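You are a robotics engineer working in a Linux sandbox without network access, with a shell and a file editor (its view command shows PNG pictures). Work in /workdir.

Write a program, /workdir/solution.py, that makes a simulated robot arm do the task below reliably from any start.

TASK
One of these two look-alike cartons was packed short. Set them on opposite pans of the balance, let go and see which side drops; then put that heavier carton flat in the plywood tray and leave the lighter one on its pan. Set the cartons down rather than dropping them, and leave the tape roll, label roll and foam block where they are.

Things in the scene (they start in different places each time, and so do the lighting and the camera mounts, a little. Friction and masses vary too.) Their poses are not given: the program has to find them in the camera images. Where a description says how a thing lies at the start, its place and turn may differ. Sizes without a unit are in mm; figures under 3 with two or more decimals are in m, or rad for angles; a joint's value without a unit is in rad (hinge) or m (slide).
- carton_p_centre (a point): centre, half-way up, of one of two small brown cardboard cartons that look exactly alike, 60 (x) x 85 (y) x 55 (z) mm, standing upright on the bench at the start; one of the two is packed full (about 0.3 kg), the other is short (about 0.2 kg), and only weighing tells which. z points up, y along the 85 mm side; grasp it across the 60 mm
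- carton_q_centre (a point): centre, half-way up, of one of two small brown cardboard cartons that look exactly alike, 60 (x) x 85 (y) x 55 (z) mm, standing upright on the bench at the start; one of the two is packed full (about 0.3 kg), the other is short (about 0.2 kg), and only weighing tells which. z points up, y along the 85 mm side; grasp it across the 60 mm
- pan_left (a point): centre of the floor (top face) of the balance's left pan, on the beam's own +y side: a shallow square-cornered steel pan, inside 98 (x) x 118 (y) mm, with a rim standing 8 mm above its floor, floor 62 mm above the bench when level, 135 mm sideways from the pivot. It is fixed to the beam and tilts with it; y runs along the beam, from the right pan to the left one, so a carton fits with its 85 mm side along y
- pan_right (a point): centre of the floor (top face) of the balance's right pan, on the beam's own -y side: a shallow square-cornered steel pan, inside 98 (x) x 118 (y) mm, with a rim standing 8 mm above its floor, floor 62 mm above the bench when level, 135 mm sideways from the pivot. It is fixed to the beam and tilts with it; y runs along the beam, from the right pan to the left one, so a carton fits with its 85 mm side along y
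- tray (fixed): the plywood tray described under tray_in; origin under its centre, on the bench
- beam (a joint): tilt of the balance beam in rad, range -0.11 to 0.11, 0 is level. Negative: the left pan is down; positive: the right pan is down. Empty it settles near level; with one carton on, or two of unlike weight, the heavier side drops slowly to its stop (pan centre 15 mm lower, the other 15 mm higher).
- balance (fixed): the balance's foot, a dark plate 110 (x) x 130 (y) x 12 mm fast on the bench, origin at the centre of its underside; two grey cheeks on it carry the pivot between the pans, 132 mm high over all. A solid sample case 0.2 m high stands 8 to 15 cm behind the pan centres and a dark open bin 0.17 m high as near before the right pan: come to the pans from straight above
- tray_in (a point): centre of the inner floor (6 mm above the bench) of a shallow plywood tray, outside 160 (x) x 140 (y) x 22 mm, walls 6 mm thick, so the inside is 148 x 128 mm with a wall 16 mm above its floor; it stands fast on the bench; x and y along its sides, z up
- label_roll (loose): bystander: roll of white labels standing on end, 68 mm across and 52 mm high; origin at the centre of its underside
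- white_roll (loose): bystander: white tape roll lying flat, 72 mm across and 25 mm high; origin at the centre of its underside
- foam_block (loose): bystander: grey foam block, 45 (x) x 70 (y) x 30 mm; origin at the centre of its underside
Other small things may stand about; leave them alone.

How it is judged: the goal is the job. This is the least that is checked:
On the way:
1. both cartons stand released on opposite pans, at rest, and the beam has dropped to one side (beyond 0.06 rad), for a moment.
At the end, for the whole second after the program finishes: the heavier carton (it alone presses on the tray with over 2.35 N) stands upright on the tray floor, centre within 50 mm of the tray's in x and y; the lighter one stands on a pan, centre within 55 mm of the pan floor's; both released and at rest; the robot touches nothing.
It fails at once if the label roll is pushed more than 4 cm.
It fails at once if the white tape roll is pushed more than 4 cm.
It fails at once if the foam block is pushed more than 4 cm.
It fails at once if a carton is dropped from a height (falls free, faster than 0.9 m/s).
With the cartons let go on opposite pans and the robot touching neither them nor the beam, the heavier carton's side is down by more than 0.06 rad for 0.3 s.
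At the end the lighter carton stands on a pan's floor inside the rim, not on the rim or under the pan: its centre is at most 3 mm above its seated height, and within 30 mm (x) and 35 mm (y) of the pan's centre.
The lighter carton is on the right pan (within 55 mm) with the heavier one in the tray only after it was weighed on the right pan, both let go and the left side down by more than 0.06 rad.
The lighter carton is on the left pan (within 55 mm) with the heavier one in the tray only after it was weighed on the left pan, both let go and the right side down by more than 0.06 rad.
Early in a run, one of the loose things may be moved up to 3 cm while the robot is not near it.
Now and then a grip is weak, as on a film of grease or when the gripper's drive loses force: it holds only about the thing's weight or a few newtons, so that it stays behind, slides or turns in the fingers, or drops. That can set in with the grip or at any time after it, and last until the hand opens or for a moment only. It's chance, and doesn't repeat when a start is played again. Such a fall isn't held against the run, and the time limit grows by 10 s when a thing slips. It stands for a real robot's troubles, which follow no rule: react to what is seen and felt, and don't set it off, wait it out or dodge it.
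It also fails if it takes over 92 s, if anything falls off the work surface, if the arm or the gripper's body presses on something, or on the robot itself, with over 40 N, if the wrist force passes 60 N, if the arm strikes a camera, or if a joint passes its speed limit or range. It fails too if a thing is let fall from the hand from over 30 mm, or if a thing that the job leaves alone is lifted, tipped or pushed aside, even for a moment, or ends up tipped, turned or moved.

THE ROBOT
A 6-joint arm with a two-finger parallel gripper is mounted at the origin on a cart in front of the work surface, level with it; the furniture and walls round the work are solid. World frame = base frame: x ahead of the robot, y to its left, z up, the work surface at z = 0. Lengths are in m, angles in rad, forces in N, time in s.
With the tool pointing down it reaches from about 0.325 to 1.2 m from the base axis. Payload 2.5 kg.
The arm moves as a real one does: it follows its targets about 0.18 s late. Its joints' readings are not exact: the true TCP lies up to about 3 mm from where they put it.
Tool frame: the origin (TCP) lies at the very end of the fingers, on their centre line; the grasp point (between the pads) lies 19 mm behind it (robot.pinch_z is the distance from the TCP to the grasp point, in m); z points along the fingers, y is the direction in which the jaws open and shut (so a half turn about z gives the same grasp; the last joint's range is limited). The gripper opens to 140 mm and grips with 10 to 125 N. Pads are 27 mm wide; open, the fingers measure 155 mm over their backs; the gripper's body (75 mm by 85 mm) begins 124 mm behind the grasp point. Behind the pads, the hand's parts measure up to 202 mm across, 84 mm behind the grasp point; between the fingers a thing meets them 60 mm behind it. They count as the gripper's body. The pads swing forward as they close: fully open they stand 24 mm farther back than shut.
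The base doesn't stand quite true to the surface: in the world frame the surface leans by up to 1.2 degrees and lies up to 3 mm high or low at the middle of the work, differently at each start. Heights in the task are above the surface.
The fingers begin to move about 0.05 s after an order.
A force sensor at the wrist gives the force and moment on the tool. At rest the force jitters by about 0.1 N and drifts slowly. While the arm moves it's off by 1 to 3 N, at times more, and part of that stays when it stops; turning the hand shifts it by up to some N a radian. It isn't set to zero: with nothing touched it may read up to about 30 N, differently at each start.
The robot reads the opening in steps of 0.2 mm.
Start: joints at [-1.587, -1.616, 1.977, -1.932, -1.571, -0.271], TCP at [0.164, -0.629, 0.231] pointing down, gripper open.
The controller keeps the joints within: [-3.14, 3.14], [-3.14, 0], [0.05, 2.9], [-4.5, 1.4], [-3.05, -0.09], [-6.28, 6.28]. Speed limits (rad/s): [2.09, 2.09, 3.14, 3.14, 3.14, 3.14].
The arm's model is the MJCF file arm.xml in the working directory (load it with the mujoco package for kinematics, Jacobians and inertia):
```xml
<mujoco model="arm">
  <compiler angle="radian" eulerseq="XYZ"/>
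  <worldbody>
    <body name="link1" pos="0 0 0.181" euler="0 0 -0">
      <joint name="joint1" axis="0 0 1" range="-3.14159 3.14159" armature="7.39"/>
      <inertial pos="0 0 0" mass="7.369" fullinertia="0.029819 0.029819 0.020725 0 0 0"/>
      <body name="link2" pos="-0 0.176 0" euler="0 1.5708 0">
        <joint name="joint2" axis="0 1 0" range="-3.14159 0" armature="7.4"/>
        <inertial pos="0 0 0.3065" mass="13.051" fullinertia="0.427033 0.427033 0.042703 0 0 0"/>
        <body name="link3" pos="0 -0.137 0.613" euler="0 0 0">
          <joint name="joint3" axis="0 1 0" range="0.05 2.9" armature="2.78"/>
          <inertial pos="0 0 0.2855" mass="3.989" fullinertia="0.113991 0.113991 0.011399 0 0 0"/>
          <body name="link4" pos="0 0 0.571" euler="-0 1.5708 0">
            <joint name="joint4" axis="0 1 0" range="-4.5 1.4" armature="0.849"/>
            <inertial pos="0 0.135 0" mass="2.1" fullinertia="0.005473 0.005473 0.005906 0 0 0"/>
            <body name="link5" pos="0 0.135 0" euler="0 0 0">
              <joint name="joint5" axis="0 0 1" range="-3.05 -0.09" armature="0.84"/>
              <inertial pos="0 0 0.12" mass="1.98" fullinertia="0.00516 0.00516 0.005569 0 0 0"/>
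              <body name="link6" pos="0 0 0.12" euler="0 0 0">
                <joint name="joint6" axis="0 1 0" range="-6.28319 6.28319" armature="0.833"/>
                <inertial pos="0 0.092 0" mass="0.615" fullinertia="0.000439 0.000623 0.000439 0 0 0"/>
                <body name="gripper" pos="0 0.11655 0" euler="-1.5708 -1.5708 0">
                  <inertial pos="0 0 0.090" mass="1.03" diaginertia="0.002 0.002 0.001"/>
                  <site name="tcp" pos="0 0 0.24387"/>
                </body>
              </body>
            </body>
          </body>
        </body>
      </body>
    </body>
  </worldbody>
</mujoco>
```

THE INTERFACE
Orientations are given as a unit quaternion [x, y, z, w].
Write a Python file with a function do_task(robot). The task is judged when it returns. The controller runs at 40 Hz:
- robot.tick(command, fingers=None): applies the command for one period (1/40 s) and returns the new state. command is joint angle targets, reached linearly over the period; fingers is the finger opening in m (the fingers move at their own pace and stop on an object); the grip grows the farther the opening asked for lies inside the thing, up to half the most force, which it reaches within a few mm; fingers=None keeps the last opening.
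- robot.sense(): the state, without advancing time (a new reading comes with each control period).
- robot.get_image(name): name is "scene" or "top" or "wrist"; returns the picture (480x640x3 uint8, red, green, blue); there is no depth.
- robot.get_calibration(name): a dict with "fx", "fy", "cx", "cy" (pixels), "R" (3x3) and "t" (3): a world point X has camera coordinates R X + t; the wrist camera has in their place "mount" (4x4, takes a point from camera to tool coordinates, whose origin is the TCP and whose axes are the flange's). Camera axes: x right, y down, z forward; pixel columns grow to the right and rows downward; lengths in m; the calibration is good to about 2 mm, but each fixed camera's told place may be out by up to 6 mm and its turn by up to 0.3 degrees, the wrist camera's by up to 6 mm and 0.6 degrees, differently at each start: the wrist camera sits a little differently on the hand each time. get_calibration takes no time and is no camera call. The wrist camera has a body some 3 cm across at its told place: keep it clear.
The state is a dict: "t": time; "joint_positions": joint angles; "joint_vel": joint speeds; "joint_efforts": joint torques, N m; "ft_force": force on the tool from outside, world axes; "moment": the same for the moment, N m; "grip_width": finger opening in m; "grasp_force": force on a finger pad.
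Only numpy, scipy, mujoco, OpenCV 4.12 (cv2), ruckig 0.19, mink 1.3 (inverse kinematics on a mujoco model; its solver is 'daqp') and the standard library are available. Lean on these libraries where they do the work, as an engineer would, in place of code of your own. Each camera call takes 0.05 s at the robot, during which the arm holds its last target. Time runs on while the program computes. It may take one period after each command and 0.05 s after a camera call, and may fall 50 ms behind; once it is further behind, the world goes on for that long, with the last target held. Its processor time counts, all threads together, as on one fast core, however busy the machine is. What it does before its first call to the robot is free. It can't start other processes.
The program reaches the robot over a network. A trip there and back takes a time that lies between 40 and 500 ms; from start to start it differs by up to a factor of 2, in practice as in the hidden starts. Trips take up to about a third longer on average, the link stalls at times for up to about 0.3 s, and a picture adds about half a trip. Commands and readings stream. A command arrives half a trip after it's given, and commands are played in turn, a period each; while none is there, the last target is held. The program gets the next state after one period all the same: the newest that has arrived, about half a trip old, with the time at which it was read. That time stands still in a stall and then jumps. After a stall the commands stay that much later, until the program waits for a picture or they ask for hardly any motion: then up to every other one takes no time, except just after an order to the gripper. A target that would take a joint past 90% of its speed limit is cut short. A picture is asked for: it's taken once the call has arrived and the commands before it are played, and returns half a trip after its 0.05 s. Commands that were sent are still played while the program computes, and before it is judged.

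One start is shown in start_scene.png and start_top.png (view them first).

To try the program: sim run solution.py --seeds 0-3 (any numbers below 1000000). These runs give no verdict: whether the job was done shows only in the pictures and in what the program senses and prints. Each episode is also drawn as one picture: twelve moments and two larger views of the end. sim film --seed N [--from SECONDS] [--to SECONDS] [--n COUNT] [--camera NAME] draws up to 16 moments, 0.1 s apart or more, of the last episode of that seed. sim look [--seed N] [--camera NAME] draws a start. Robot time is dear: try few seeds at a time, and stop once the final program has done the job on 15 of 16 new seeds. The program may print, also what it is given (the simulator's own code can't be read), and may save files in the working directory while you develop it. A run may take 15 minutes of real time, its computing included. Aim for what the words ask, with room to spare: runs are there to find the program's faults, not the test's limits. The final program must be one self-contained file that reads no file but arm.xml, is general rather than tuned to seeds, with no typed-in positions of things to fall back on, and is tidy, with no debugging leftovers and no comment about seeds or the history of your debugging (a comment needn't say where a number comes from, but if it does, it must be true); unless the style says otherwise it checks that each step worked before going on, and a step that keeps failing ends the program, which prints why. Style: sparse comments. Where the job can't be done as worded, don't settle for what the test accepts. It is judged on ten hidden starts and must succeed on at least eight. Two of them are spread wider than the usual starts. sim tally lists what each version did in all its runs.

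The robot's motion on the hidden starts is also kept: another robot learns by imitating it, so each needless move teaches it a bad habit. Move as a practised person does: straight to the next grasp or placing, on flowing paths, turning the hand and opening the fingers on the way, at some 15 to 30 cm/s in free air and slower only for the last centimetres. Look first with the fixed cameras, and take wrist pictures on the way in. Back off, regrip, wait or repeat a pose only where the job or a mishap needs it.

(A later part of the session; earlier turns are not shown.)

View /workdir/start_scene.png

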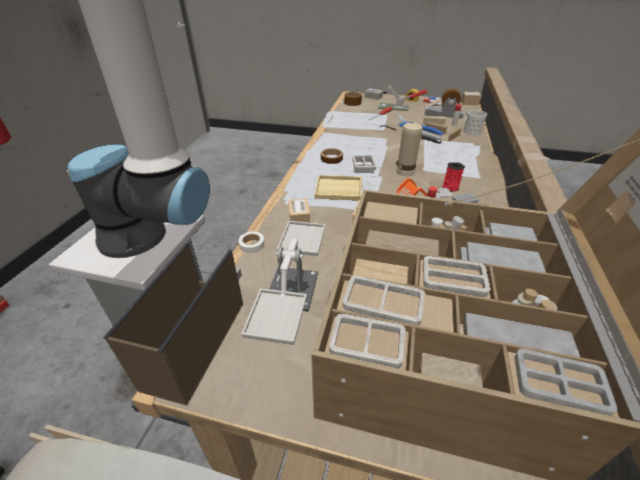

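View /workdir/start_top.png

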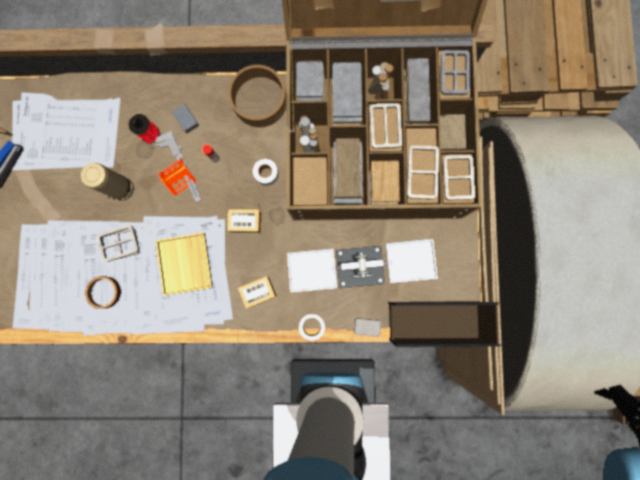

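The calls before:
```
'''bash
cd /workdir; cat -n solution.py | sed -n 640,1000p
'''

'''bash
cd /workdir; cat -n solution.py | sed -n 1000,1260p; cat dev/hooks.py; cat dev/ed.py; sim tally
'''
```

```text
   640	
   641	    def wrist_view(self):
   642	        self.settle()
   643	        image, calibration = self.picture("wrist")
   644	        self.free_force = self.state["ft_force"]
   645	        view = View(image, calibration, inv(self.hand() @ FLIP @ self.mount))
   646	        view.blocked = cv2.morphologyEx(cv2.inRange(image, (0, 0, 0), (42, 42, 42)) // 255, cv2.MORPH_OPEN,
   647	                                        np.ones((9, 9), np.uint8))
   648	        return view
   649	
   650	
   651	# ---------------------------------------------------------------- the job
   652	
   653	@dataclass(eq=False)
   654	class Thing:
   655	    T: np.ndarray
   656	    half: np.ndarray
   657	    edges: np.ndarray
   658	    sighted: bool = False
   659	
   660	    @property
   661	    def solid(self):
   662	        return Solid(self.T, self.half)
   663	
   664	
   665	# use: what the grip is good for. PLACE: carrying upright; DRAW: only drawing into the open;
   666	# ROLL: turning a fallen carton a quarter turn towards upright; SHIFT: taking it to where that can be done.
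   667	Grasp = namedtuple("Grasp", "cost pose width opening use slide", defaults=(None,))
   668	PLACE, DRAW, ROLL, SHIFT = "place", "draw", "roll", "shift"
   669	APPROACH, HOVER, SKIM = 0.075, 0.10, 0.003
   670	
   671	
   672	def level(T):
   673	    """A carton's frame turned so that z is its most upward axis and x its longer other one, and the half sizes."""
   674	    up = int(np.abs(T[2, :3]).argmax())
   675	    along, across = [i for i in range(3) if i != up]
   676	    x, z = T[:3, along], T[:3, up] * np.sign(T[2, up])
   677	    out = T.copy()
   678	    out[:3, :3] = np.c_[x, np.cross(z, x), z]
   679	    return out, CARTON[[along, across, up]]
   680	
   681	
   682	def upright(T):
   683	    return T[2, 2] > 0.7
   684	
   685	
   686	def which_way_up(view, T, mask):
   687	    """Refit a carton-like box at T in each way it could be lying; the labels tell them apart."""
   688	    base, half = level(T)
   689	    fits = []
   690	    for R in Rotation.create_group("O").as_matrix():
   691	        size = np.abs(R) @ CARTON
   692	        if np.abs(size - half)[:2].max() < 0.003:
   693	            guess = base @ frame(z=size[2] - half[2])
   694	            guess[:3, :3] = guess[:3, :3] @ R
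   695	            fit = view.fit(lambda x: moved(LABELLED_EDGES, guess @ frame(*x)), np.zeros(6), [0.003] * 3 + [0.03] * 3, mask, (4, 2))
   696	            fits.append(fit._replace(x=guess @ frame(*fit.x)))
   697	    return best(fits)
   698	
   699	
   700	def flattened(view, fit, floor, mask):
   701	    """The fit of an upright carton, laid flat on the floor unless the picture says that it leans."""
   702	    flat = view.fit(lambda x: moved(LABELLED_EDGES, floor @ frame(*x)), pose_of(inv(floor) @ fit.x)[:4],
   703	                    (0.005, 0.005, 0.003, 0.05), mask)
   704	    lies_flat = flat.count > 0.88 * fit.count and abs(flat.x[2] - CARTON[2]) < 0.008
   705	    return fit._replace(x=floor @ frame(*flat.x)) if lies_flat else fit
   706	
   707	
   708	class Job:
   709	    def __init__(self, arm):
   710	        self.arm = arm
   711	        self.bench_z, self.lead_in, self.load = 0.0, (), None
   712	        self.current, self.heavy, self.light_side = None, None, None
   713	        top = arm.fixed_view("top")
   714	        arm.mount = wrist_mount(*arm.picture("wrist"), arm.state["grip_width"])
   715	
   716	        mask = top.mask([])
   717	        (score, T), = BALANCE_PICTURE.find(top)
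   718	        if score < 0.6:
   719	            raise Failure("the balance is not in the top picture")
   720	        self.balance = top.fit(balance_edges, pose_of(T), (0.01, 0.01, 0, 0.05, 0), mask, (5, 3, 2)).x
   721	        self.balance_sighted = False
   722	        self.case = find_case(top, self.balance)
   723	        self.case = self.case._replace(half=self.case.half + 0.005)
   724	        trays = [top.fit(lambda x: moved(TRAY_EDGES, frame(*x)), pose_of(T)[:4], (0.01, 0.01, 0, 0.1), mask, (4, 3, 2))
   725	                 for score, T in TRAY_PICTURE.find(top, [self.case], 2) if score > 0.6]
   726	        if not trays:
   727	            raise Failure("the tray is not in the top picture")
   728	        self.tray = frame(*best(trays).x)
   729	
   730	        taken = [self.case, Solid(self.tray, TRAY), Solid(frame(*self.balance[:4]), FOOT)]
   731	        found = [T for score, T in find_cartons(top, taken)[:2] if score > 0.62]
   732	        self.cartons = [Thing(T, CARTON, CARTON_EDGES) for T in (found + [None, None])[:2]]
   733	        taken += [Solid(T, CARTON) for T in found]
   734	        self.bystanders = []
   735	        for picture, half, edges in ((LABEL_ROLL_PICTURE, LABEL_ROLL, ring_edges(LABEL_ROLL)),
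   736	                                     (TAPE_ROLL_PICTURE, TAPE_ROLL, ring_edges(TAPE_ROLL)),
   737	                                     (FOAM_PICTURE, FOAM, box_edges(FOAM, GREY))):
   738	            (score, T), = picture.find(top, taken)
   739	            if score > 0.55:
   740	                self.bystanders.append(Thing(T @ frame(z=half[2]), half, edges))
   741	                taken.append(self.bystanders[-1].solid)
   742	
   743	    # What is where
   744	
   745	    def obstacles(self, carton):
   746	        """Everything but this carton, the bench first."""
   747	        foot, pans = frame(*self.balance[:4]), [pan_solid(self.balance, side) for side in (LEFT, RIGHT)]
   748	        bin_centre = pans[1].T[:3, 3] * (1, 1, 0) + (-0.14, -0.05, BIN_TOP / 2)
   749	        solids = [Solid(frame(z=self.bench_z - 0.5), np.array([2, 2, 0.5])), *pans, self.case,
   750	                  Solid(foot @ frame(z=FOOT[2]), FOOT),
   751	                  Solid(foot @ frame(z=BALANCE_TOP / 2), np.array([0.022, 0.035, BALANCE_TOP / 2])),
   752	                  Solid(pan_floor(self.balance, 0) @ frame(z=0.031), np.array([0.08, 0.009, 0.031])),
   753	                  Solid(frame(*bin_centre), np.array([0.055, 0.15, BIN_TOP / 2])),
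   754	                  Solid(self.tray @ frame(z=TRAY[2]), TRAY)]
   755	        for thing in self.cartons + self.bystanders:
   756	            if thing is not carton and thing.T is not None:
   757	                solids.append(thing.solid)
   758	                if thing.half[0] == thing.half[1] and carton.T is not None:
   759	                    dx, dy = (carton.T - thing.T)[:2, 3]
   760	                    solids[-1] = Solid(frame(*thing.T[:3, 3], np.arctan2(dy, dx)), thing.half)
   761	        return solids
   762	
   763	    def floor(self, place):
   764	        return self.tray @ frame(z=TRAY_FLOOR) if place == "tray" else pan_floor(self.balance, place)
   765	
   766	    def stands_in(self, carton, place):
   767	        """Whether the carton stands upright and flat inside the tray or a pan."""
   768	        if carton.T is None:
   769	            return False
   770	        T = inv(self.floor(place)) @ carton.T
   771	        inside = TRAY[:2] - TRAY_WALL if place == "tray" else PAN[:2] - 0.004
   772	        return (T[2, 2] > 0.993 and abs(T[2, 3] - CARTON[2]) < 0.014
   773	                and (np.abs(apply(T, SIGNS * CARTON)[:, :2]) < inside + 0.004).all()
   774	                and (np.abs(T[:2, 3]) < 0.04).all())
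   775	
   776	    def pan_under(self, carton):
   777	        for side in (LEFT, RIGHT):
   778	            if carton.T is not None:
   779	                x, y, z = (inv(self.floor(side)) @ carton.T)[:3, 3]
   780	                if abs(x) < PAN[0] and abs(y) < PAN[1] and z > -0.01:
   781	                    return side
   782	        return None
   783	
   784	    def tilt_beam(self, tilt):
   785	        """Note a new tilt of the beam; cartons on the pans go with them."""
   786	        riders = [(c, inv(self.floor(0)) @ c.T) for c in self.cartons if self.pan_under(c)]
   787	        self.balance[4] = tilt
   788	        for carton, T in riders:
   789	            carton.T = self.floor(0) @ T
   790	
   791	    def expect_beam(self):
   792	        """With one pan loaded or none, the beam's tilt is known."""
   793	        loaded = {self.pan_under(c) for c in self.cartons} - {None}
   794	        if len(loaded) < 2:
   795	            self.tilt_beam(-BEAM_STOP * sum(loaded))
   796	
   797	    def sight_balance(self, view, hidden_by=()):
   798	        """Refine the balance. The first correction is the top camera's error, so all else it placed moves too."""
   799	        mask, error = view.mask(hidden_by), 0.004 if self.balance_sighted else 0.008
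   800	        T, = view.search(balance_edges(self.balance), [np.eye(4)], disc(2.5 * error, 0.003), mask, 1)
   801	        fit = view.fit(balance_edges, shifted(self.balance, *T[:3, 3]), (error, error, 0.004, 0.012, 0.004), mask,
   802	                       prior=self.balance)
   803	        if fit.count < 15 or fit.support < 0.45:
   804	            return
   805	        if not self.balance_sighted:
   806	            rough = [t.T for t in self.cartons + self.bystanders if t.T is not None and not t.sighted]
   807	            for T in (self.case.T, self.tray, *rough):
   808	                T[:2, 3] += (fit.x - self.balance)[:2]
   809	        self.balance, self.balance_sighted = fit.x, True
   810	
   811	    def sight(self, view, thing, radius, turn=0.3, hidden_by=()):
   812	        """Find a thing near where it is thought to be; True if it was seen."""
   813	        T, low = thing.T, thing.T[2, 3] < PAN_FLOOR - 0.015
   814	        hidden_by = [*hidden_by, *(pan_solid(self.balance, side) for side in (LEFT, RIGHT) if low)]
   815	        frames = [frame(*T[:3, 3], a) @ frame(*-T[:3, 3]) @ T for a in span(turn, 0.1)]
   816	        flat = low and T[2, 2] > 0.999 or any(self.stands_in(thing, side) for side in (LEFT, RIGHT))
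   817	        lean = 0.008 if flat else 0.04
   818	        edges = thing.edges if upright(T) else PLAIN_EDGES
   819	        fit = view.locate(edges, frames, disc(radius, 0.004), (0.01, 0.01, 0.005, 0.1, lean, lean), hidden_by, 3 if turn else 1)
   820	        if not upright(T):
   821	            fit = which_way_up(view, fit.x, view.mask(hidden_by))
   822	        seen = fit.support > (0.62 if upright(T) else 0.5) and fit.count > 0.11 * len(edges) + 8
   823	        if seen:
   824	            thing.T, thing.sighted = fit.x, True
   825	        return seen
   826	
   827	    def sight_carton(self, carton):
   828	        """A wrist picture of a carton to be picked, and of whatever stands close to it."""
   829	        view = self.arm.wrist_view()
   830	        others = [t for t in self.cartons + self.bystanders if t is not carton and t.T is not None]
   831	        if np.linalg.norm((self.floor(LEFT) - carton.T)[:2, 3]) < 0.17 and not self.pan_under(carton):
   832	            self.sight_balance(view)
   833	        if not self.sight(view, carton, 0.048):
   834	            raise Mishap("the carton is not where it was")
   835	        if carton.T[2, 2] > 0.999 and abs(carton.T[2, 3] - CARTON[2]) < 0.009:
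   836	            self.bench_z = carton.T[2, 3] - CARTON[2]
   837	        for thing in others:
   838	            if np.linalg.norm((thing.T - carton.T)[:2, 3]) < 0.15:
   839	                self.sight(view, thing, 0.04, 0.1 * (thing.half[0] != thing.half[1]), hidden_by=[carton.solid])
   840	
   841	    def sight_load(self, view):
   842	        """How the held carton sits in the fingers: it may have slid or turned."""
   843	        hand, pad = self.arm.hand(), frame(z=0.02)
   844	        frames = [hand @ pad @ frame(pitch=a) @ inv(pad) @ self.load for a in span(0.9, 0.1)]
   845	        sigma = (0.01, 0.003, 0.01, 0.02, 0.1, 0.02)
   846	        fit = view.fit(lambda x: moved(CARTON_EDGES, hand @ self.load @ frame(*x)), np.zeros(6), sigma, view.mask([]))
   847	        fit = fit._replace(x=hand @ self.load @ frame(*fit.x))
   848	        if fit.support < 0.7:
   849	            fit = view.locate(CARTON_EDGES, frames, disc(0.036, 0.003)[:, [0, 2, 1]] @ hand[:3, :3].T, sigma, keep=5)
   850	        if fit.support > 0.55 and fit.count > 20:
   851	            self.load = inv(hand) @ fit.x
   852	
   853	    # Planning
   854	
   855	    def grasp_options(self, T):
   856	        """Ways to grip a carton at T, cheapest first. Only an upright hand across the short side can place it."""
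   857	        base, half = level(T)
   858	        options = []
   859	        for quarter in range(4):
   860	            along, across = half[[quarter % 2, 1 - quarter % 2]]
   861	            axes = pose_of(base @ frame(yaw=quarter * np.pi / 2))
   862	            axes[3] = self.arm.heading(axes[3])
   863	            turning = 0.1 * abs(axes[3] - self.arm.pose[3])
   864	            ways = [(x, depth, 0, 40 * abs(x) + 30 * (0.033 - depth))
   865	                    for x in (0, -0.012, 0.012, -0.022, 0.022, -0.03, 0.03) if abs(x) < along - 0.01
   866	                    for depth in (0.033, 0.022)]
   867	            ways += [(bite - along, 0.033, lean, 3 + 4 * lean + 40 * (0.04 - bite))
   868	                     for bite in (0.04, 0.028, 0.018) for lean in (0.35, 0.6, 0.85, 1.1)]
   869	            top = T[:3, 2] @ frame(*axes)[:3, 0]
   870	            if abs(top) > 0.7 or T[2, 2] < -0.7 and quarter % 2 == 0:
   871	                ways += [(0.006 * np.sign(lean), half[2] + 0.006, lean, -9 + abs(lean - 0.78))
   872	                         for lean in (0.55, 0.78, 1.0, -0.55, -0.78) if lean * top < 0.3]
   873	            for (x, depth, lean, cost), (gap, tight) in itertools.product(ways, ((0.012, 0), (0.006, 0.8))):
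   874	                tip = apply(frame(*axes), np.array([x, 0, half[2] - depth]))
   875	                pose = backed(np.r_[tip, axes[3], axes[4] + lean], -pad_setback(2 * across))
   876	                use = ROLL if cost < 0 else DRAW if lean or quarter % 2 else PLACE if upright(T) else SHIFT
   877	                options.append(Grasp(cost + tight + turning + 4 * (use == DRAW), pose, 2 * across, 2 * (across + gap), use))
   878	        return sorted(options, key=lambda g: g.cost)
   879	
   880	    def plan_slide(self, carton, grasp, obstacles):
   881	        """The shortest level shift after which the carton can be lifted, or be gripped anew from above."""
   882	        base, half = level(carton.T)
   883	        load = Solid(inv(frame(*grasp.pose)) @ base, half)
   884	        column = [Solid(base @ frame(z=0.1), half + (0, 0, 0.09))]
   885	        if grasp.use == DRAW:
   886	            column.append(Solid(base @ frame(z=0.1), np.array([0.02, half[1] + 0.022, 0.1])))
   887	            column.append(Solid(base @ frame(z=0.15), np.array([0.02, half[1] + 0.046, 0.1])))
   888	        obstacles = [o for o in obstacles[1:] if o.T[2, 3] + o.half[2] > base[2, 3] - half[2] + 0.018 or base[2, 3] < 0.036]
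   889	        if grasp.use != DRAW and (self.pan_under(carton) or clearance(np.zeros((1, 5)), column, obstacles).min() > 0.001):
   890	            return np.zeros(3)
   891	        angles = np.arange(24) * np.pi / 12
   892	        ways = np.c_[np.cos(angles), np.sin(angles), 0 * angles, 0 * angles, 0 * angles]
   893	        body = [*hand_solids(grasp.opening, grasp.width), load]
   894	        start = shifted(grasp.pose, z=SKIM)
   895	        least = np.minimum(clearance([start], body, obstacles) - 0.001, 0.008)
   896	        for distance in np.arange(0.008, 0.17, 0.008):
   897	            ways = ways[(clearance(start + distance * ways, body, obstacles) >= least).all(1)
   898	                        & (base[0, 3] + distance * ways[:, 0] > min(base[0, 3] - 0.01, INNER_REACH + 0.06))]
   899	            if not len(ways):
   900	                break
   901	            room = clearance(distance * ways, column, obstacles).min(1)
   902	            if room.max() > 0.008:
   903	                return distance * ways[room.argmax(), :3]
   904	        return None
   905	
   906	    def plan_grasp(self, carton):
   907	        obstacles, options = self.obstacles(carton), self.grasp_options(carton.T)
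   908	        for margins in ((0.007, 0.003), (0.002, 0.0)):
   909	            for grasp in options:
   910	                body, margin = hand_solids(grasp.opening, grasp.width), margins[grasp.use == PLACE]
   911	                if clearance([grasp.pose], body, obstacles).min() < margin:
   912	                    continue
   913	                way_in = [backed(grasp.pose, d) for d in np.arange(0.015, HOVER + 0.01, 0.015)]
   914	                if clearance(way_in, body, obstacles).min() < margin:
   915	                    continue
   916	                if abs(grasp.pose[4]) > 0.3 and not self.arm.can_reach(way_in[-1]):
   917	                    continue
   918	                slide = self.plan_slide(carton, grasp, obstacles)
   919	                if slide is not None:
   920	                    return grasp._replace(slide=slide, cost=grasp.cost + 20 * np.linalg.norm(slide))
   921	        return None
   922	
   923	    def plan_lay_down(self, carton, grasp, lean):
   924	        """Where to put a fallen carton on the open bench: rolled a quarter turn, or with room to roll it."""
   925	        pitch = lean - np.sign(lean) * np.pi / 2 if grasp.use == ROLL else 0.0
   926	        middle = (self.floor(LEFT) + self.tray)[:3, 3] / 2
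   927	        spots = sorted((middle + disc(0.16, 0.02))[:, :2], key=lambda xy: np.linalg.norm(xy - self.arm.pose[:2]))
   928	        yaws = sorted(map(self.arm.heading, self.arm.pose[3] + np.arange(8) * np.pi / 4), key=lambda a: abs(a - self.arm.pose[3]))
   929	        body = [*hand_solids(grasp.opening, grasp.width), Solid(self.load, CARTON + 0.012)]
   930	        obstacles = self.obstacles(carton)[1:]
   931	        for xy, yaw in itertools.product(spots, yaws):
   932	            T = frame(yaw=yaw, pitch=pitch) @ self.load
   933	            pose = np.r_[xy - T[:2, 3], self.bench_z + level(T)[1][2] - T[2, 3], yaw, pitch]
   934	            # A top that faces left, away from the balance, can be reached for the next roll.
   935	            if (INNER_REACH + 0.09 < xy[0] < self.case.T[0, 3] - self.case.half[0] and (abs(T[2, 2]) > 0.7 or T[1, 2] > 0.6)
   936	                    and clearance([pose, backed(pose, 0.06), shifted(pose, z=0.05)], body, obstacles).min() > 0.012
   937	                    and self.arm.can_reach(pose)):
   938	                return pose
   939	        raise Failure("there is no room to stand the carton up")
   940	
   941	    # Moves
   942	
   943	    def travel(self, goal, carton, opening=None):
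   944	        """Go to a pose, carrying this carton or with an empty hand."""
   945	        body = hand_solids(max(opening or 0, self.arm.held_width or self.arm.opening))
   946	        obstacles = self.obstacles(carton)
   947	        if self.arm.held_width:
   948	            body.append(Solid(self.load, CARTON))
   949	        elif carton.T is not None:
   950	            obstacles.append(carton.solid)
   951	        path, self.lead_in = route(self.arm.pose, goal, body, obstacles, self.lead_in), ()
   952	        self.arm.follow(path, opening)
   953	
   954	    def approach(self, carton):
   955	        """Hover over a carton, look, and return the grasp planned from that look."""
   956	        grasp = self.plan_grasp(carton) or self.grasp_options(carton.T)[0]
   957	        for _ in range(3):
   958	            self.travel(backed(grasp.pose, HOVER), carton, grasp.opening)
   959	            self.sight_carton(carton)
   960	            grasp = self.plan_grasp(carton)
   961	            if grasp is None:
   962	                raise Mishap("there is no room for the fingers at the carton")
   963	            if np.abs(grasp.pose - self.arm.pose)[3:].max() < 0.7:
   964	                break
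   965	        return grasp
   966	
   967	    def take(self, carton, grasp):
   968	        arm = self.arm
   969	        arm.opening = grasp.opening
   970	        ready = backed(grasp.pose, min(APPROACH, np.linalg.norm((arm.pose - grasp.pose)[:3])))
   971	        arm.move(Leg(ready, FAST, 0.008), Leg(grasp.pose, NEAR))
   972	        arm.settle(0.005)
   973	        if not arm.grip(grasp.width):
   974	            arm.release(grasp.opening)
   975	            arm.move(Leg(grasp.pose, EASE))
   976	            if not arm.grip(grasp.width):
   977	                raise Mishap("the grip did not take")
   978	        self.load = inv(frame(*backed(grasp.pose, 0.002))) @ carton.T
   979	        if self.pan_under(carton):
   980	            # The pan follows the carton up, so a slow start lets the other pan down gently.
   981	            self.lead_in = [Leg(shifted(grasp.pose, z=0.048), 0.09, 0.012)]
   982	        elif grasp.use != DRAW and grasp.slide.any():
   983	            self.lead_in = [Leg(shifted(arm.pose, *grasp.slide), NEAR, 0.004)]
   984	        carton.T = None
   985	        self.expect_beam()
   986	
   987	    def let_go(self, carton, opening):
   988	        carton.T = frame(*self.arm.pose) @ self.load
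   989	        self.arm.release(opening)
   990	        if abs(self.arm.pose[4]) > 0.2:
   991	            self.lead_in = [Leg(backed(self.arm.pose, 0.06), FAST, 0.02)]
   992	
   993	    def pick(self, carton, grasp=None):
   994	        """Grip a carton upright across its short side, first freeing it or standing it up if need be."""
   995	        for _ in range(6):
   996	            grasp = grasp or self.approach(carton)
   997	            base = level(carton.T)[0]
   998	            self.take(carton, grasp)
   999	            if grasp.use == PLACE:
  1000	                return
```

```text
  1000	                return
  1001	            if grasp.use == DRAW:
  1002	                self.arm.move(Leg(shifted(self.arm.pose, *grasp.slide), NEAR))
  1003	                self.arm.settle()
  1004	            else:
  1005	                pose = self.plan_lay_down(carton, grasp, grasp.pose[4] - pose_of(base)[4] * np.cos(grasp.pose[3] - pose_of(base)[3]))
  1006	                self.travel(shifted(pose, z=0.035), carton)
  1007	                self.arm.set_down(pose)
  1008	            self.let_go(carton, grasp.opening)
  1009	            grasp = None
  1010	        raise Failure("the carton cannot be freed and stood up")
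  1011	
  1012	    def placing_pose(self, place):
  1013	        """The hand pose that sets the held carton flat in the middle of a floor, with the least turn."""
  1014	        floor = self.floor(place)
  1015	        if place != "tray":
  1016	            room = self.case.T[0, 3] - self.case.half[0] - floor[0, 3]
  1017	            floor = frame(x=-np.clip(0.078 - room, 0, 0.01)) @ floor
  1018	        turns = np.arange(0, 2 * np.pi, np.pi / 2 if place == "tray" else np.pi)
  1019	        poses = [pose_of(floor @ frame(z=CARTON[2], yaw=a) @ inv(self.load)) for a in turns]
  1020	        for pose in poses:
  1021	            pose[3] = self.arm.heading(pose[3])
  1022	        return min(poses, key=lambda p: abs(p[3] - self.arm.pose[3]))
  1023	
  1024	    def put(self, carton, place):
  1025	        """Set the held carton down. A pan that is not yet down is taken down with it, to its stop."""
  1026	        arm = self.arm
  1027	        self.travel(shifted(self.placing_pose(place), z=0.05), carton)
  1028	        view = arm.wrist_view()
  1029	        self.sight_load(view)
  1030	        held = [Solid(arm.hand() @ self.load, CARTON)]
  1031	        if place == "tray":
  1032	            fit = best(view.locate(TRAY_EDGES, [self.tray @ frame(z=z)], disc(0.02, 0.003),
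  1033	                                   (0.008, 0.008, 0.008, 0.02, 0, 0), held, keep=1) for z in (-0.008, 0, 0.008))
  1034	            if fit.support > 0.5:
  1035	                self.tray = fit.x
  1036	        else:
  1037	            self.sight_balance(view, held)
  1038	            if not any(self.pan_under(c) for c in self.cartons):
  1039	                self.tilt_beam(-place * BEAM_STOP)
  1040	        surprise = arm.set_down(self.placing_pose(place))
  1041	        if abs(surprise) < 0.014 and place == "tray":
  1042	            self.tray[2, 3] += surprise
  1043	        elif abs(surprise) < 0.014:
  1044	            self.balance[2] += surprise
  1045	        self.let_go(carton, 2 * CARTON[1] + 0.02)
  1046	
  1047	    def read_beam(self, carton, side):
  1048	        """The beam's tilt, from the height and slope of this carton on its pan."""
  1049	        view, seat = self.arm.wrist_view(), inv(self.floor(side)) @ carton.T
  1050	        seat = frame(*seat[:2, 3], CARTON[2], pose_of(seat)[3])
  1051	        mask, fits = view.mask([]), []
  1052	
  1053	        def seated(x):
  1054	            return pan_floor(np.r_[self.balance[:4], x[0]], side) @ seat @ frame(*x[1:])
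  1055	
  1056	        for tilt in span(BEAM_STOP, BEAM_STOP / 2):
  1057	            T = seated([tilt, 0, 0, 0, 0])
  1058	            found, = view.search(CARTON_EDGES, [T], disc(0.021, 0.003) @ T[:3, :3].T, mask, 1)
  1059	            fits.append(view.fit(lambda x: moved(CARTON_EDGES, seated(x)), [tilt, *(inv(T) @ found)[:2, 3], 0, 0, 0],
  1060	                                 (0.04, 0.01, 0.01, 0.003, 0.05, 0.015), mask, (4, 2)))
  1061	        fit = best(fits)
  1062	        if fit.support < 0.62:
  1063	            raise Mishap("the carton is not seated on its pan")
  1064	        T = seated(fit.x)
  1065	        self.tilt_beam(fit.x[0])
  1066	        carton.T = T
  1067	        return fit.x[0]
  1068	
  1069	    def check_on_pan(self, carton):
  1070	        """Confirm with a fixed camera that a carton the hand has left is still on its pan."""
  1071	        x, y, z = carton.T[:3, 3]
  1072	        for name in ("scene", "top"):
  1073	            (score, _), = CARTON_PICTURE.find(self.arm.fixed_view(name), area=(x - 0.025, x + 0.025, y - 0.025, y + 0.025),
  1074	                                              raised=z - CARTON[2])
  1075	            if score > 0.55:
  1076	                return
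  1077	        self.current = carton
  1078	        self.travel(self.pose_over(carton.T, carton.T[2, 3] + 0.09), carton)
  1079	        self.read_beam(carton, self.pan_under(carton))
  1080	
  1081	    def weigh(self):
  1082	        """Stand clear above the carton set down last, and watch until the beam rests on a stop."""
  1083	        near, far = sorted(self.cartons, key=lambda c: np.linalg.norm(c.T[:2, 3] - self.arm.pose[:2]))
  1084	        self.current, side = near, self.pan_under(near)
  1085	        self.travel(self.pose_over(near.T, self.balance[2] + 0.175), near)
  1086	        before = self.read_beam(near, side)
  1087	        self.check_on_pan(far)
  1088	        for _ in range(12):
  1089	            self.arm.wait(0.15)
  1090	            self.current = near = min(self.cartons, key=lambda c: np.linalg.norm(c.T[:2, 3] - self.arm.pose[:2]))
  1091	            tilt = self.read_beam(near, self.pan_under(near))
  1092	            if abs(tilt) > 0.065 and abs(tilt - before) < 0.015:
  1093	                down = RIGHT if tilt > 0 else LEFT
  1094	                self.heavy, = (c for c in self.cartons if self.pan_under(c) == down)
  1095	                self.light_side = -down
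  1096	                return near
  1097	            before = tilt
  1098	        raise Mishap("the beam does not drop to either side")
  1099	
  1100	    def pose_over(self, T, z):
  1101	        return np.r_[T[:2, 3], z, self.arm.pose[3], 0]
  1102	
  1103	    # Finding a carton that is hidden or has fallen
  1104	
  1105	    def find(self, carton, centre, radius, hidden=False):
  1106	        """Search a wrist picture for the carton on the bench, in the tray and on the pans."""
  1107	        view = self.arm.wrist_view()
  1108	        others = [c.solid for c in self.cartons if c.T is not None]
  1109	        if hidden:
  1110	            self.sight_balance(view)
  1111	        else:
  1112	            fit = best(view.fit(balance_edges, np.r_[self.balance[:4], tilt], (0.004, 0.004, 0.002, 0.01, 0.01),
  1113	                                view.mask(others)) for tilt in span(BEAM_STOP, BEAM_STOP / 2))
  1114	            if fit.count > 20:
  1115	                self.tilt_beam(fit.x[4])
  1116	        floors = [(frame(*centre, self.bench_z), radius, others + [pan_solid(self.balance, side) for side in (LEFT, RIGHT)])]
  1117	        floors += [(T, 0.075, others) for T in map(self.floor, (LEFT, RIGHT, "tray"))
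  1118	                   if not hidden and np.linalg.norm(T[:2, 3] - centre) < radius + 0.05]
  1119	        lean, fits = 0.0 if hidden else 0.15, []
  1120	        for edges, lying in ((CARTON_EDGES, frame(z=CARTON[2])), (PLAIN_EDGES, frame(z=CARTON[1], roll=np.pi / 2)),
  1121	                             (PLAIN_EDGES, frame(z=CARTON[0], pitch=np.pi / 2))):
  1122	            for floor, reach, hidden_by in floors:
  1123	                frames = [floor @ frame(yaw=a) @ lying for a in np.arange(0, np.pi, 0.1)]
  1124	                sigma = (0.01, 0.01, 0.003 + 0.05 * lean, 0.1, lean, lean)
  1125	                fit = view.locate(edges, frames, disc(reach, 0.005) @ floor[:3, :3].T, sigma, hidden_by, keep=6)
  1126	                mask = view.mask(hidden_by)
  1127	                if not hidden:
  1128	                    fit = which_way_up(view, fit.x, mask)
  1129	                fits.append(flattened(view, fit, floor, mask) if upright(fit.x) and not hidden else fit)
  1130	            fit = best(fits)
  1131	            if hidden or fit.support > 0.75 and fit.count > 55:
  1132	                break
  1133	        if fit.support > (0.6 if hidden else 0.55) and fit.count > (15 if hidden else 32):
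  1134	            carton.T, carton.sighted = fit.x, True
  1135	        return carton.T is not None
  1136	
  1137	    def look_under_pan(self, carton):
  1138	        centre = self.floor(LEFT)[:2, 3]
  1139	        heading = self.arm.heading(self.balance[3] + np.pi)
  1140	        self.travel(backed(np.r_[centre, CARTON[2], heading, 0.7], 0.15), carton, 0.1)
  1141	        return self.find(carton, centre, 0.17, hidden=True)
  1142	
  1143	    def look_from_above(self, carton, centre):
  1144	        for turn in (0, -np.pi * np.sign(self.arm.pose[3])):
  1145	            self.travel(np.r_[centre, 0.26, self.arm.pose[3] + turn, 0], carton, 0.1)
  1146	            if self.find(carton, centre, 0.22):
  1147	                return True
  1148	        return False
  1149	
  1150	    def recover(self, carton):
  1151	        """After a mishap: unless the carton is still held, open the hand, rise and look for it."""
  1152	        arm, self.lead_in = self.arm, ()
  1153	        if arm.held_width and not arm.load_lost():
  1154	            return
  1155	        arm.release(float(np.clip(arm.state["grip_width"] + 0.02 * (arm.state["grasp_force"] > 1), 0.08, 0.14)))
  1156	        if abs(arm.pose[4]) > 0.2:
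  1157	            self.lead_in = [Leg(backed(arm.pose, 0.06), FAST, 0.02)]
  1158	        carton.T, centre = None, arm.pose[:2]
  1159	        self.travel(self.pose_over(frame(*arm.pose), max(arm.pose[2], 0.175)), carton)
  1160	        if not (self.find(carton, centre, 0.12) or self.look_from_above(carton, centre) or self.look_under_pan(carton)):
  1161	            raise Failure("the carton is nowhere to be seen")
  1162	
  1163	    # The order of work
  1164	
  1165	    def transfer(self, carton, place, seen=False):
  1166	        self.current = carton
  1167	        if not self.arm.held_width:
  1168	            beside_pan = (self.floor(LEFT) @ frame(x=0.12))[:2, 3]
  1169	            if carton.T is None and not (self.look_under_pan(carton) or self.look_from_above(carton, beside_pan)):
  1170	                raise Failure("only one carton is to be seen")
  1171	            self.pick(carton, self.plan_grasp(carton) if seen else None)
  1172	        self.put(carton, place)
  1173	
  1174	    def effort(self, carton):
  1175	        """Which carton to take first: one in the hand or astray on a pan, else the one easier to grip."""
  1176	        if carton is self.current or self.pan_under(carton):
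  1177	            return -1
  1178	        grasp = carton.T is not None and self.plan_grasp(carton)
  1179	        return grasp.cost if grasp else np.inf
  1180	
  1181	    def work(self):
  1182	        """Do what is still to be done; after a mishap this is entered again."""
  1183	        seen = None
  1184	        if self.heavy is None:
  1185	            waiting = [c for c in self.cartons if not (self.stands_in(c, LEFT) or self.stands_in(c, RIGHT))]
  1186	            for carton in sorted(waiting, key=self.effort):
  1187	                loaded = [self.pan_under(c) for c in self.cartons if c is not carton]
  1188	                self.transfer(carton, LEFT if RIGHT in loaded else RIGHT)
  1189	            seen = self.weigh()
  1190	        light, = (c for c in self.cartons if c is not self.heavy)
  1191	        for _ in range(3):
  1192	            for carton, place in sorted(((self.heavy, "tray"), (light, self.light_side)), key=lambda p: p[0] is not self.current):
  1193	                if not self.stands_in(carton, place):
  1194	                    self.transfer(carton, place, seen is carton)
  1195	                    self.travel(self.pose_over(carton.T, carton.T[2, 3] + 0.07), carton)
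  1196	                    if not self.sight(self.arm.wrist_view(), carton, 0.02):
  1197	                        raise Mishap("the carton did not stay where it was put")
  1198	            seen = None
  1199	            self.check_on_pan(light)
  1200	            if self.stands_in(self.heavy, "tray") and self.stands_in(light, self.light_side):
  1201	                return
  1202	        raise Failure("the cartons do not stand properly")
  1203	
  1204	    def run(self):
  1205	        for _ in range(6):
  1206	            try:
  1207	                return self.work()
  1208	            except Mishap as reason:
  1209	                print("Mishap:", reason)
  1210	                self.recover(self.current)
  1211	        raise Failure("too many mishaps")
  1212	
  1213	
  1214	def do_task(robot):
  1215	    model = mujoco.MjModel.from_xml_path("arm.xml")
  1216	    try:
  1217	        job = Job(Arm(robot, model))
  1218	        job.run()
  1219	        print("Done: the heavier carton is in the tray, the lighter on the", "left" if job.light_side == LEFT else "right", "pan")
  1220	    except (Failure, Mishap) as reason:
  1221	        print("Stopped:", reason)


# ---- development hooks
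import pickle, time, functools
np.set_printoptions(precision=4, suppress=True, linewidth=160)
LOG, PICS, FITS, NOW, VIEWS = [], [], [], [0], []
def _wrap(cls, name, show=None):
    f = getattr(cls, name)
    @functools.wraps(f)
    def g(self, *a, **k):
        t0, c0 = NOW[0], time.process_time()
        try: r = f(self, *a, **k)
        except Exception as e:
            print('%.2f %s raised %r' % (NOW[0], name, e)); raise
        txt = show(self, a, r) if show else ''
        if txt is not None: print('%.2f-%.2f %s %s' % (t0, NOW[0], name, txt))
        return r
    setattr(cls, name, g)
_tick, _pic, _fit, _vi = Arm.tick, Arm.picture, View.fit, View.__init__
def tick(self, pose=None):
    _tick(self, pose); NOW[0] = self.state['t']; LOG.append((self.pose, self.opening, self.state))
    if 'INJECT' in globals(): INJECT(self)
def picture(self, name):
    r = _pic(self, name); NOW[0] = self.state['t']; return r
def vi(self, im, c, w):
    _vi(self, im, c, w); self.k = len(PICS); PICS.append((im, c, w, NOW[0], []))
def fit(self, model, *a, **k):
    r = _fit(self, model, *a, **k); PICS[self.k][4].append((model(r.x), r.support, r.count)); return r
Arm.tick, Arm.picture, View.fit, View.__init__ = tick, picture, fit, vi
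def last(): 
    e=max(PICS[-1][4][-3:],key=lambda e:e[1]*e[2]); return '(%.2f %d)'%e[1:]
_wrap(Job, 'plan_grasp', lambda s, a, r: 'NONE' if not r else None if 0<=r.cost<.4 and not r.slide.any() else 'cost %.2f %s open %.3f slide %s %s' % (r.cost, r.pose, r.opening, r.slide, r.use))
_wrap(Job, 'sight', lambda s, a, r: '%s %s z%s %s' % (r, pose_of(a[1].T), a[1].T[:3, 2].round(2), last()))
_wrap(Job, 'sight_balance', lambda s, a, r: '%s (%.2f %d)' % (s.balance, *PICS[-1][4][-1][1:]))
_wrap(Job, 'sight_load', lambda s, a, r: '%s (%.2f %d)' % (pose_of(s.load), *PICS[-1][4][-1][1:]))
_wrap(Job, 'read_beam', lambda s, a, r: '%.3f %s %s' % (r, pose_of(a[0].T), np.round([e[1] for e in PICS[-1][4]], 2)))
_wrap(Job, 'travel', lambda s, a, r: '%s' % a[0])
_wrap(Arm, 'set_down', lambda s, a, r: 'dz %.1f mm grip %.0f' % (1e3*r, s.state['grasp_force']))
_wrap(Arm, 'grip', lambda s, a, r: '%s %.4f %.0f' % (r, s.state['grip_width'], s.state['grasp_force']))
_wrap(Job, 'find', lambda s, a, r: '%s %s up %s' % (r, pose_of(a[0].T), a[0].T[:3, 2].round(2)) if r else 'False')
_pf = Picture.find
def pf(self, *a, **k):
    r = _pf(self, *a, **k)
    if 'raised' in k: print('   fixed check %.2f' % r[0][0], r[0][1][:2, 3], np.reshape(k['area'], (2, 2)).mean(1))
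    return r
Picture.find = pf
_do = do_task
def do_task(robot):
    try: _do(robot)
    finally:
        g = [(round(l[2]['t'], 2), round(l[2]['grasp_force'])) for a, l in zip(LOG, LOG[1:]) if a[2]['grasp_force'] > 50 > l[2]['grasp_force'] and l[1] < l[2]['grip_width']-.004]
        print('force dips', g)
        F = [(np.linalg.norm(l[2]['ft_force'] - LOG[0][2]['ft_force']), l[2]['t']) for l in LOG]
        print('force peaks', [(round(t, 1), int(f)) for i, (f, t) in enumerate(F) if f > 14 and f == max(F[max(i-20, 0):i+20])[0]])
        name = '/workdir/data/r_%06d.pkl' % (PICS[0][0].sum() % 1000000)
        pickle.dump((PICS, LOG), open(name, 'wb')); print('end %.2f' % NOW[0], name)
class F:
    def __init__(s,p): s.p=p; s.s=open(p).read()
    def rep(s,a,b):
        assert s.s.count(a)==1,(s.s.count(a),a); s.s=s.s.replace(a,b)
    def between(s,a,b,new):
        i=s.s.index(a); j=s.s.index(b,i); s.s=s.s[:i]+new+s.s[j:]
    def save(s): open(s.p,'w').write(s.s)
versions 1-1: 2 runs
version 2, dev/e1.py: 2 runs, on seeds 1,30; peak wrist force 1 N, highest fall 0 mm, largest shift of a thing to be left alone 0 mm
version 3, dbg.py: 1 runs, on seeds 0; peak wrist force 14 N, highest fall 0 mm, largest shift of a thing to be left alone 0 mm
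version 4, dbg.py: 1 runs, on seeds 0; peak wrist force 13 N, highest fall 1 mm, largest shift of a thing to be left alone 0 mm
version 5, dbg.py: 2 runs, on seeds 0-1; peak wrist force 63 N, highest fall 1 mm, largest shift of a thing to be left alone 0 mm
version 6, dbg.py: 2 runs, on seeds 0,3; peak wrist force 63 N, highest fall 1 mm, largest shift of a thing to be left alone 0 mm
version 7, dbg.py: 3 runs, on seeds 0,3,8; peak wrist force 24 N, highest fall 1 mm, largest shift of a thing to be left alone 0 mm
version 8, dbg.py: 4 runs, on seeds 2,27,30,41; peak wrist force 61 N, highest fall 1 mm, largest shift of a thing to be left alone 0 mm
version 9, dbg.py: 4 runs, on seeds 2,30,65,89; peak wrist force 42 N, highest fall 1 mm, largest shift of a thing to be left alone 0 mm
version 10, dbg.py: 8 runs, on seeds 200-207; peak wrist force 37 N, highest fall 1 mm, largest shift of a thing to be left alone 0 mm
version 11, dbg_sideA.py: 1 runs, on seeds 9; peak wrist force 15 N, highest fall 0 mm, largest shift of a thing to be left alone 0 mm
version 12, dbg_end.py: 1 runs, on seeds 10; peak wrist force 18 N, highest fall 0 mm, largest shift of a thing to be left alone 0 mm
version 13, dbg_rimy.py: 1 runs, on seeds 11; peak wrist force 32 N, highest fall 1 mm, largest shift of a thing to be left alone 0 mm
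The program as it stands hasn't run.
```

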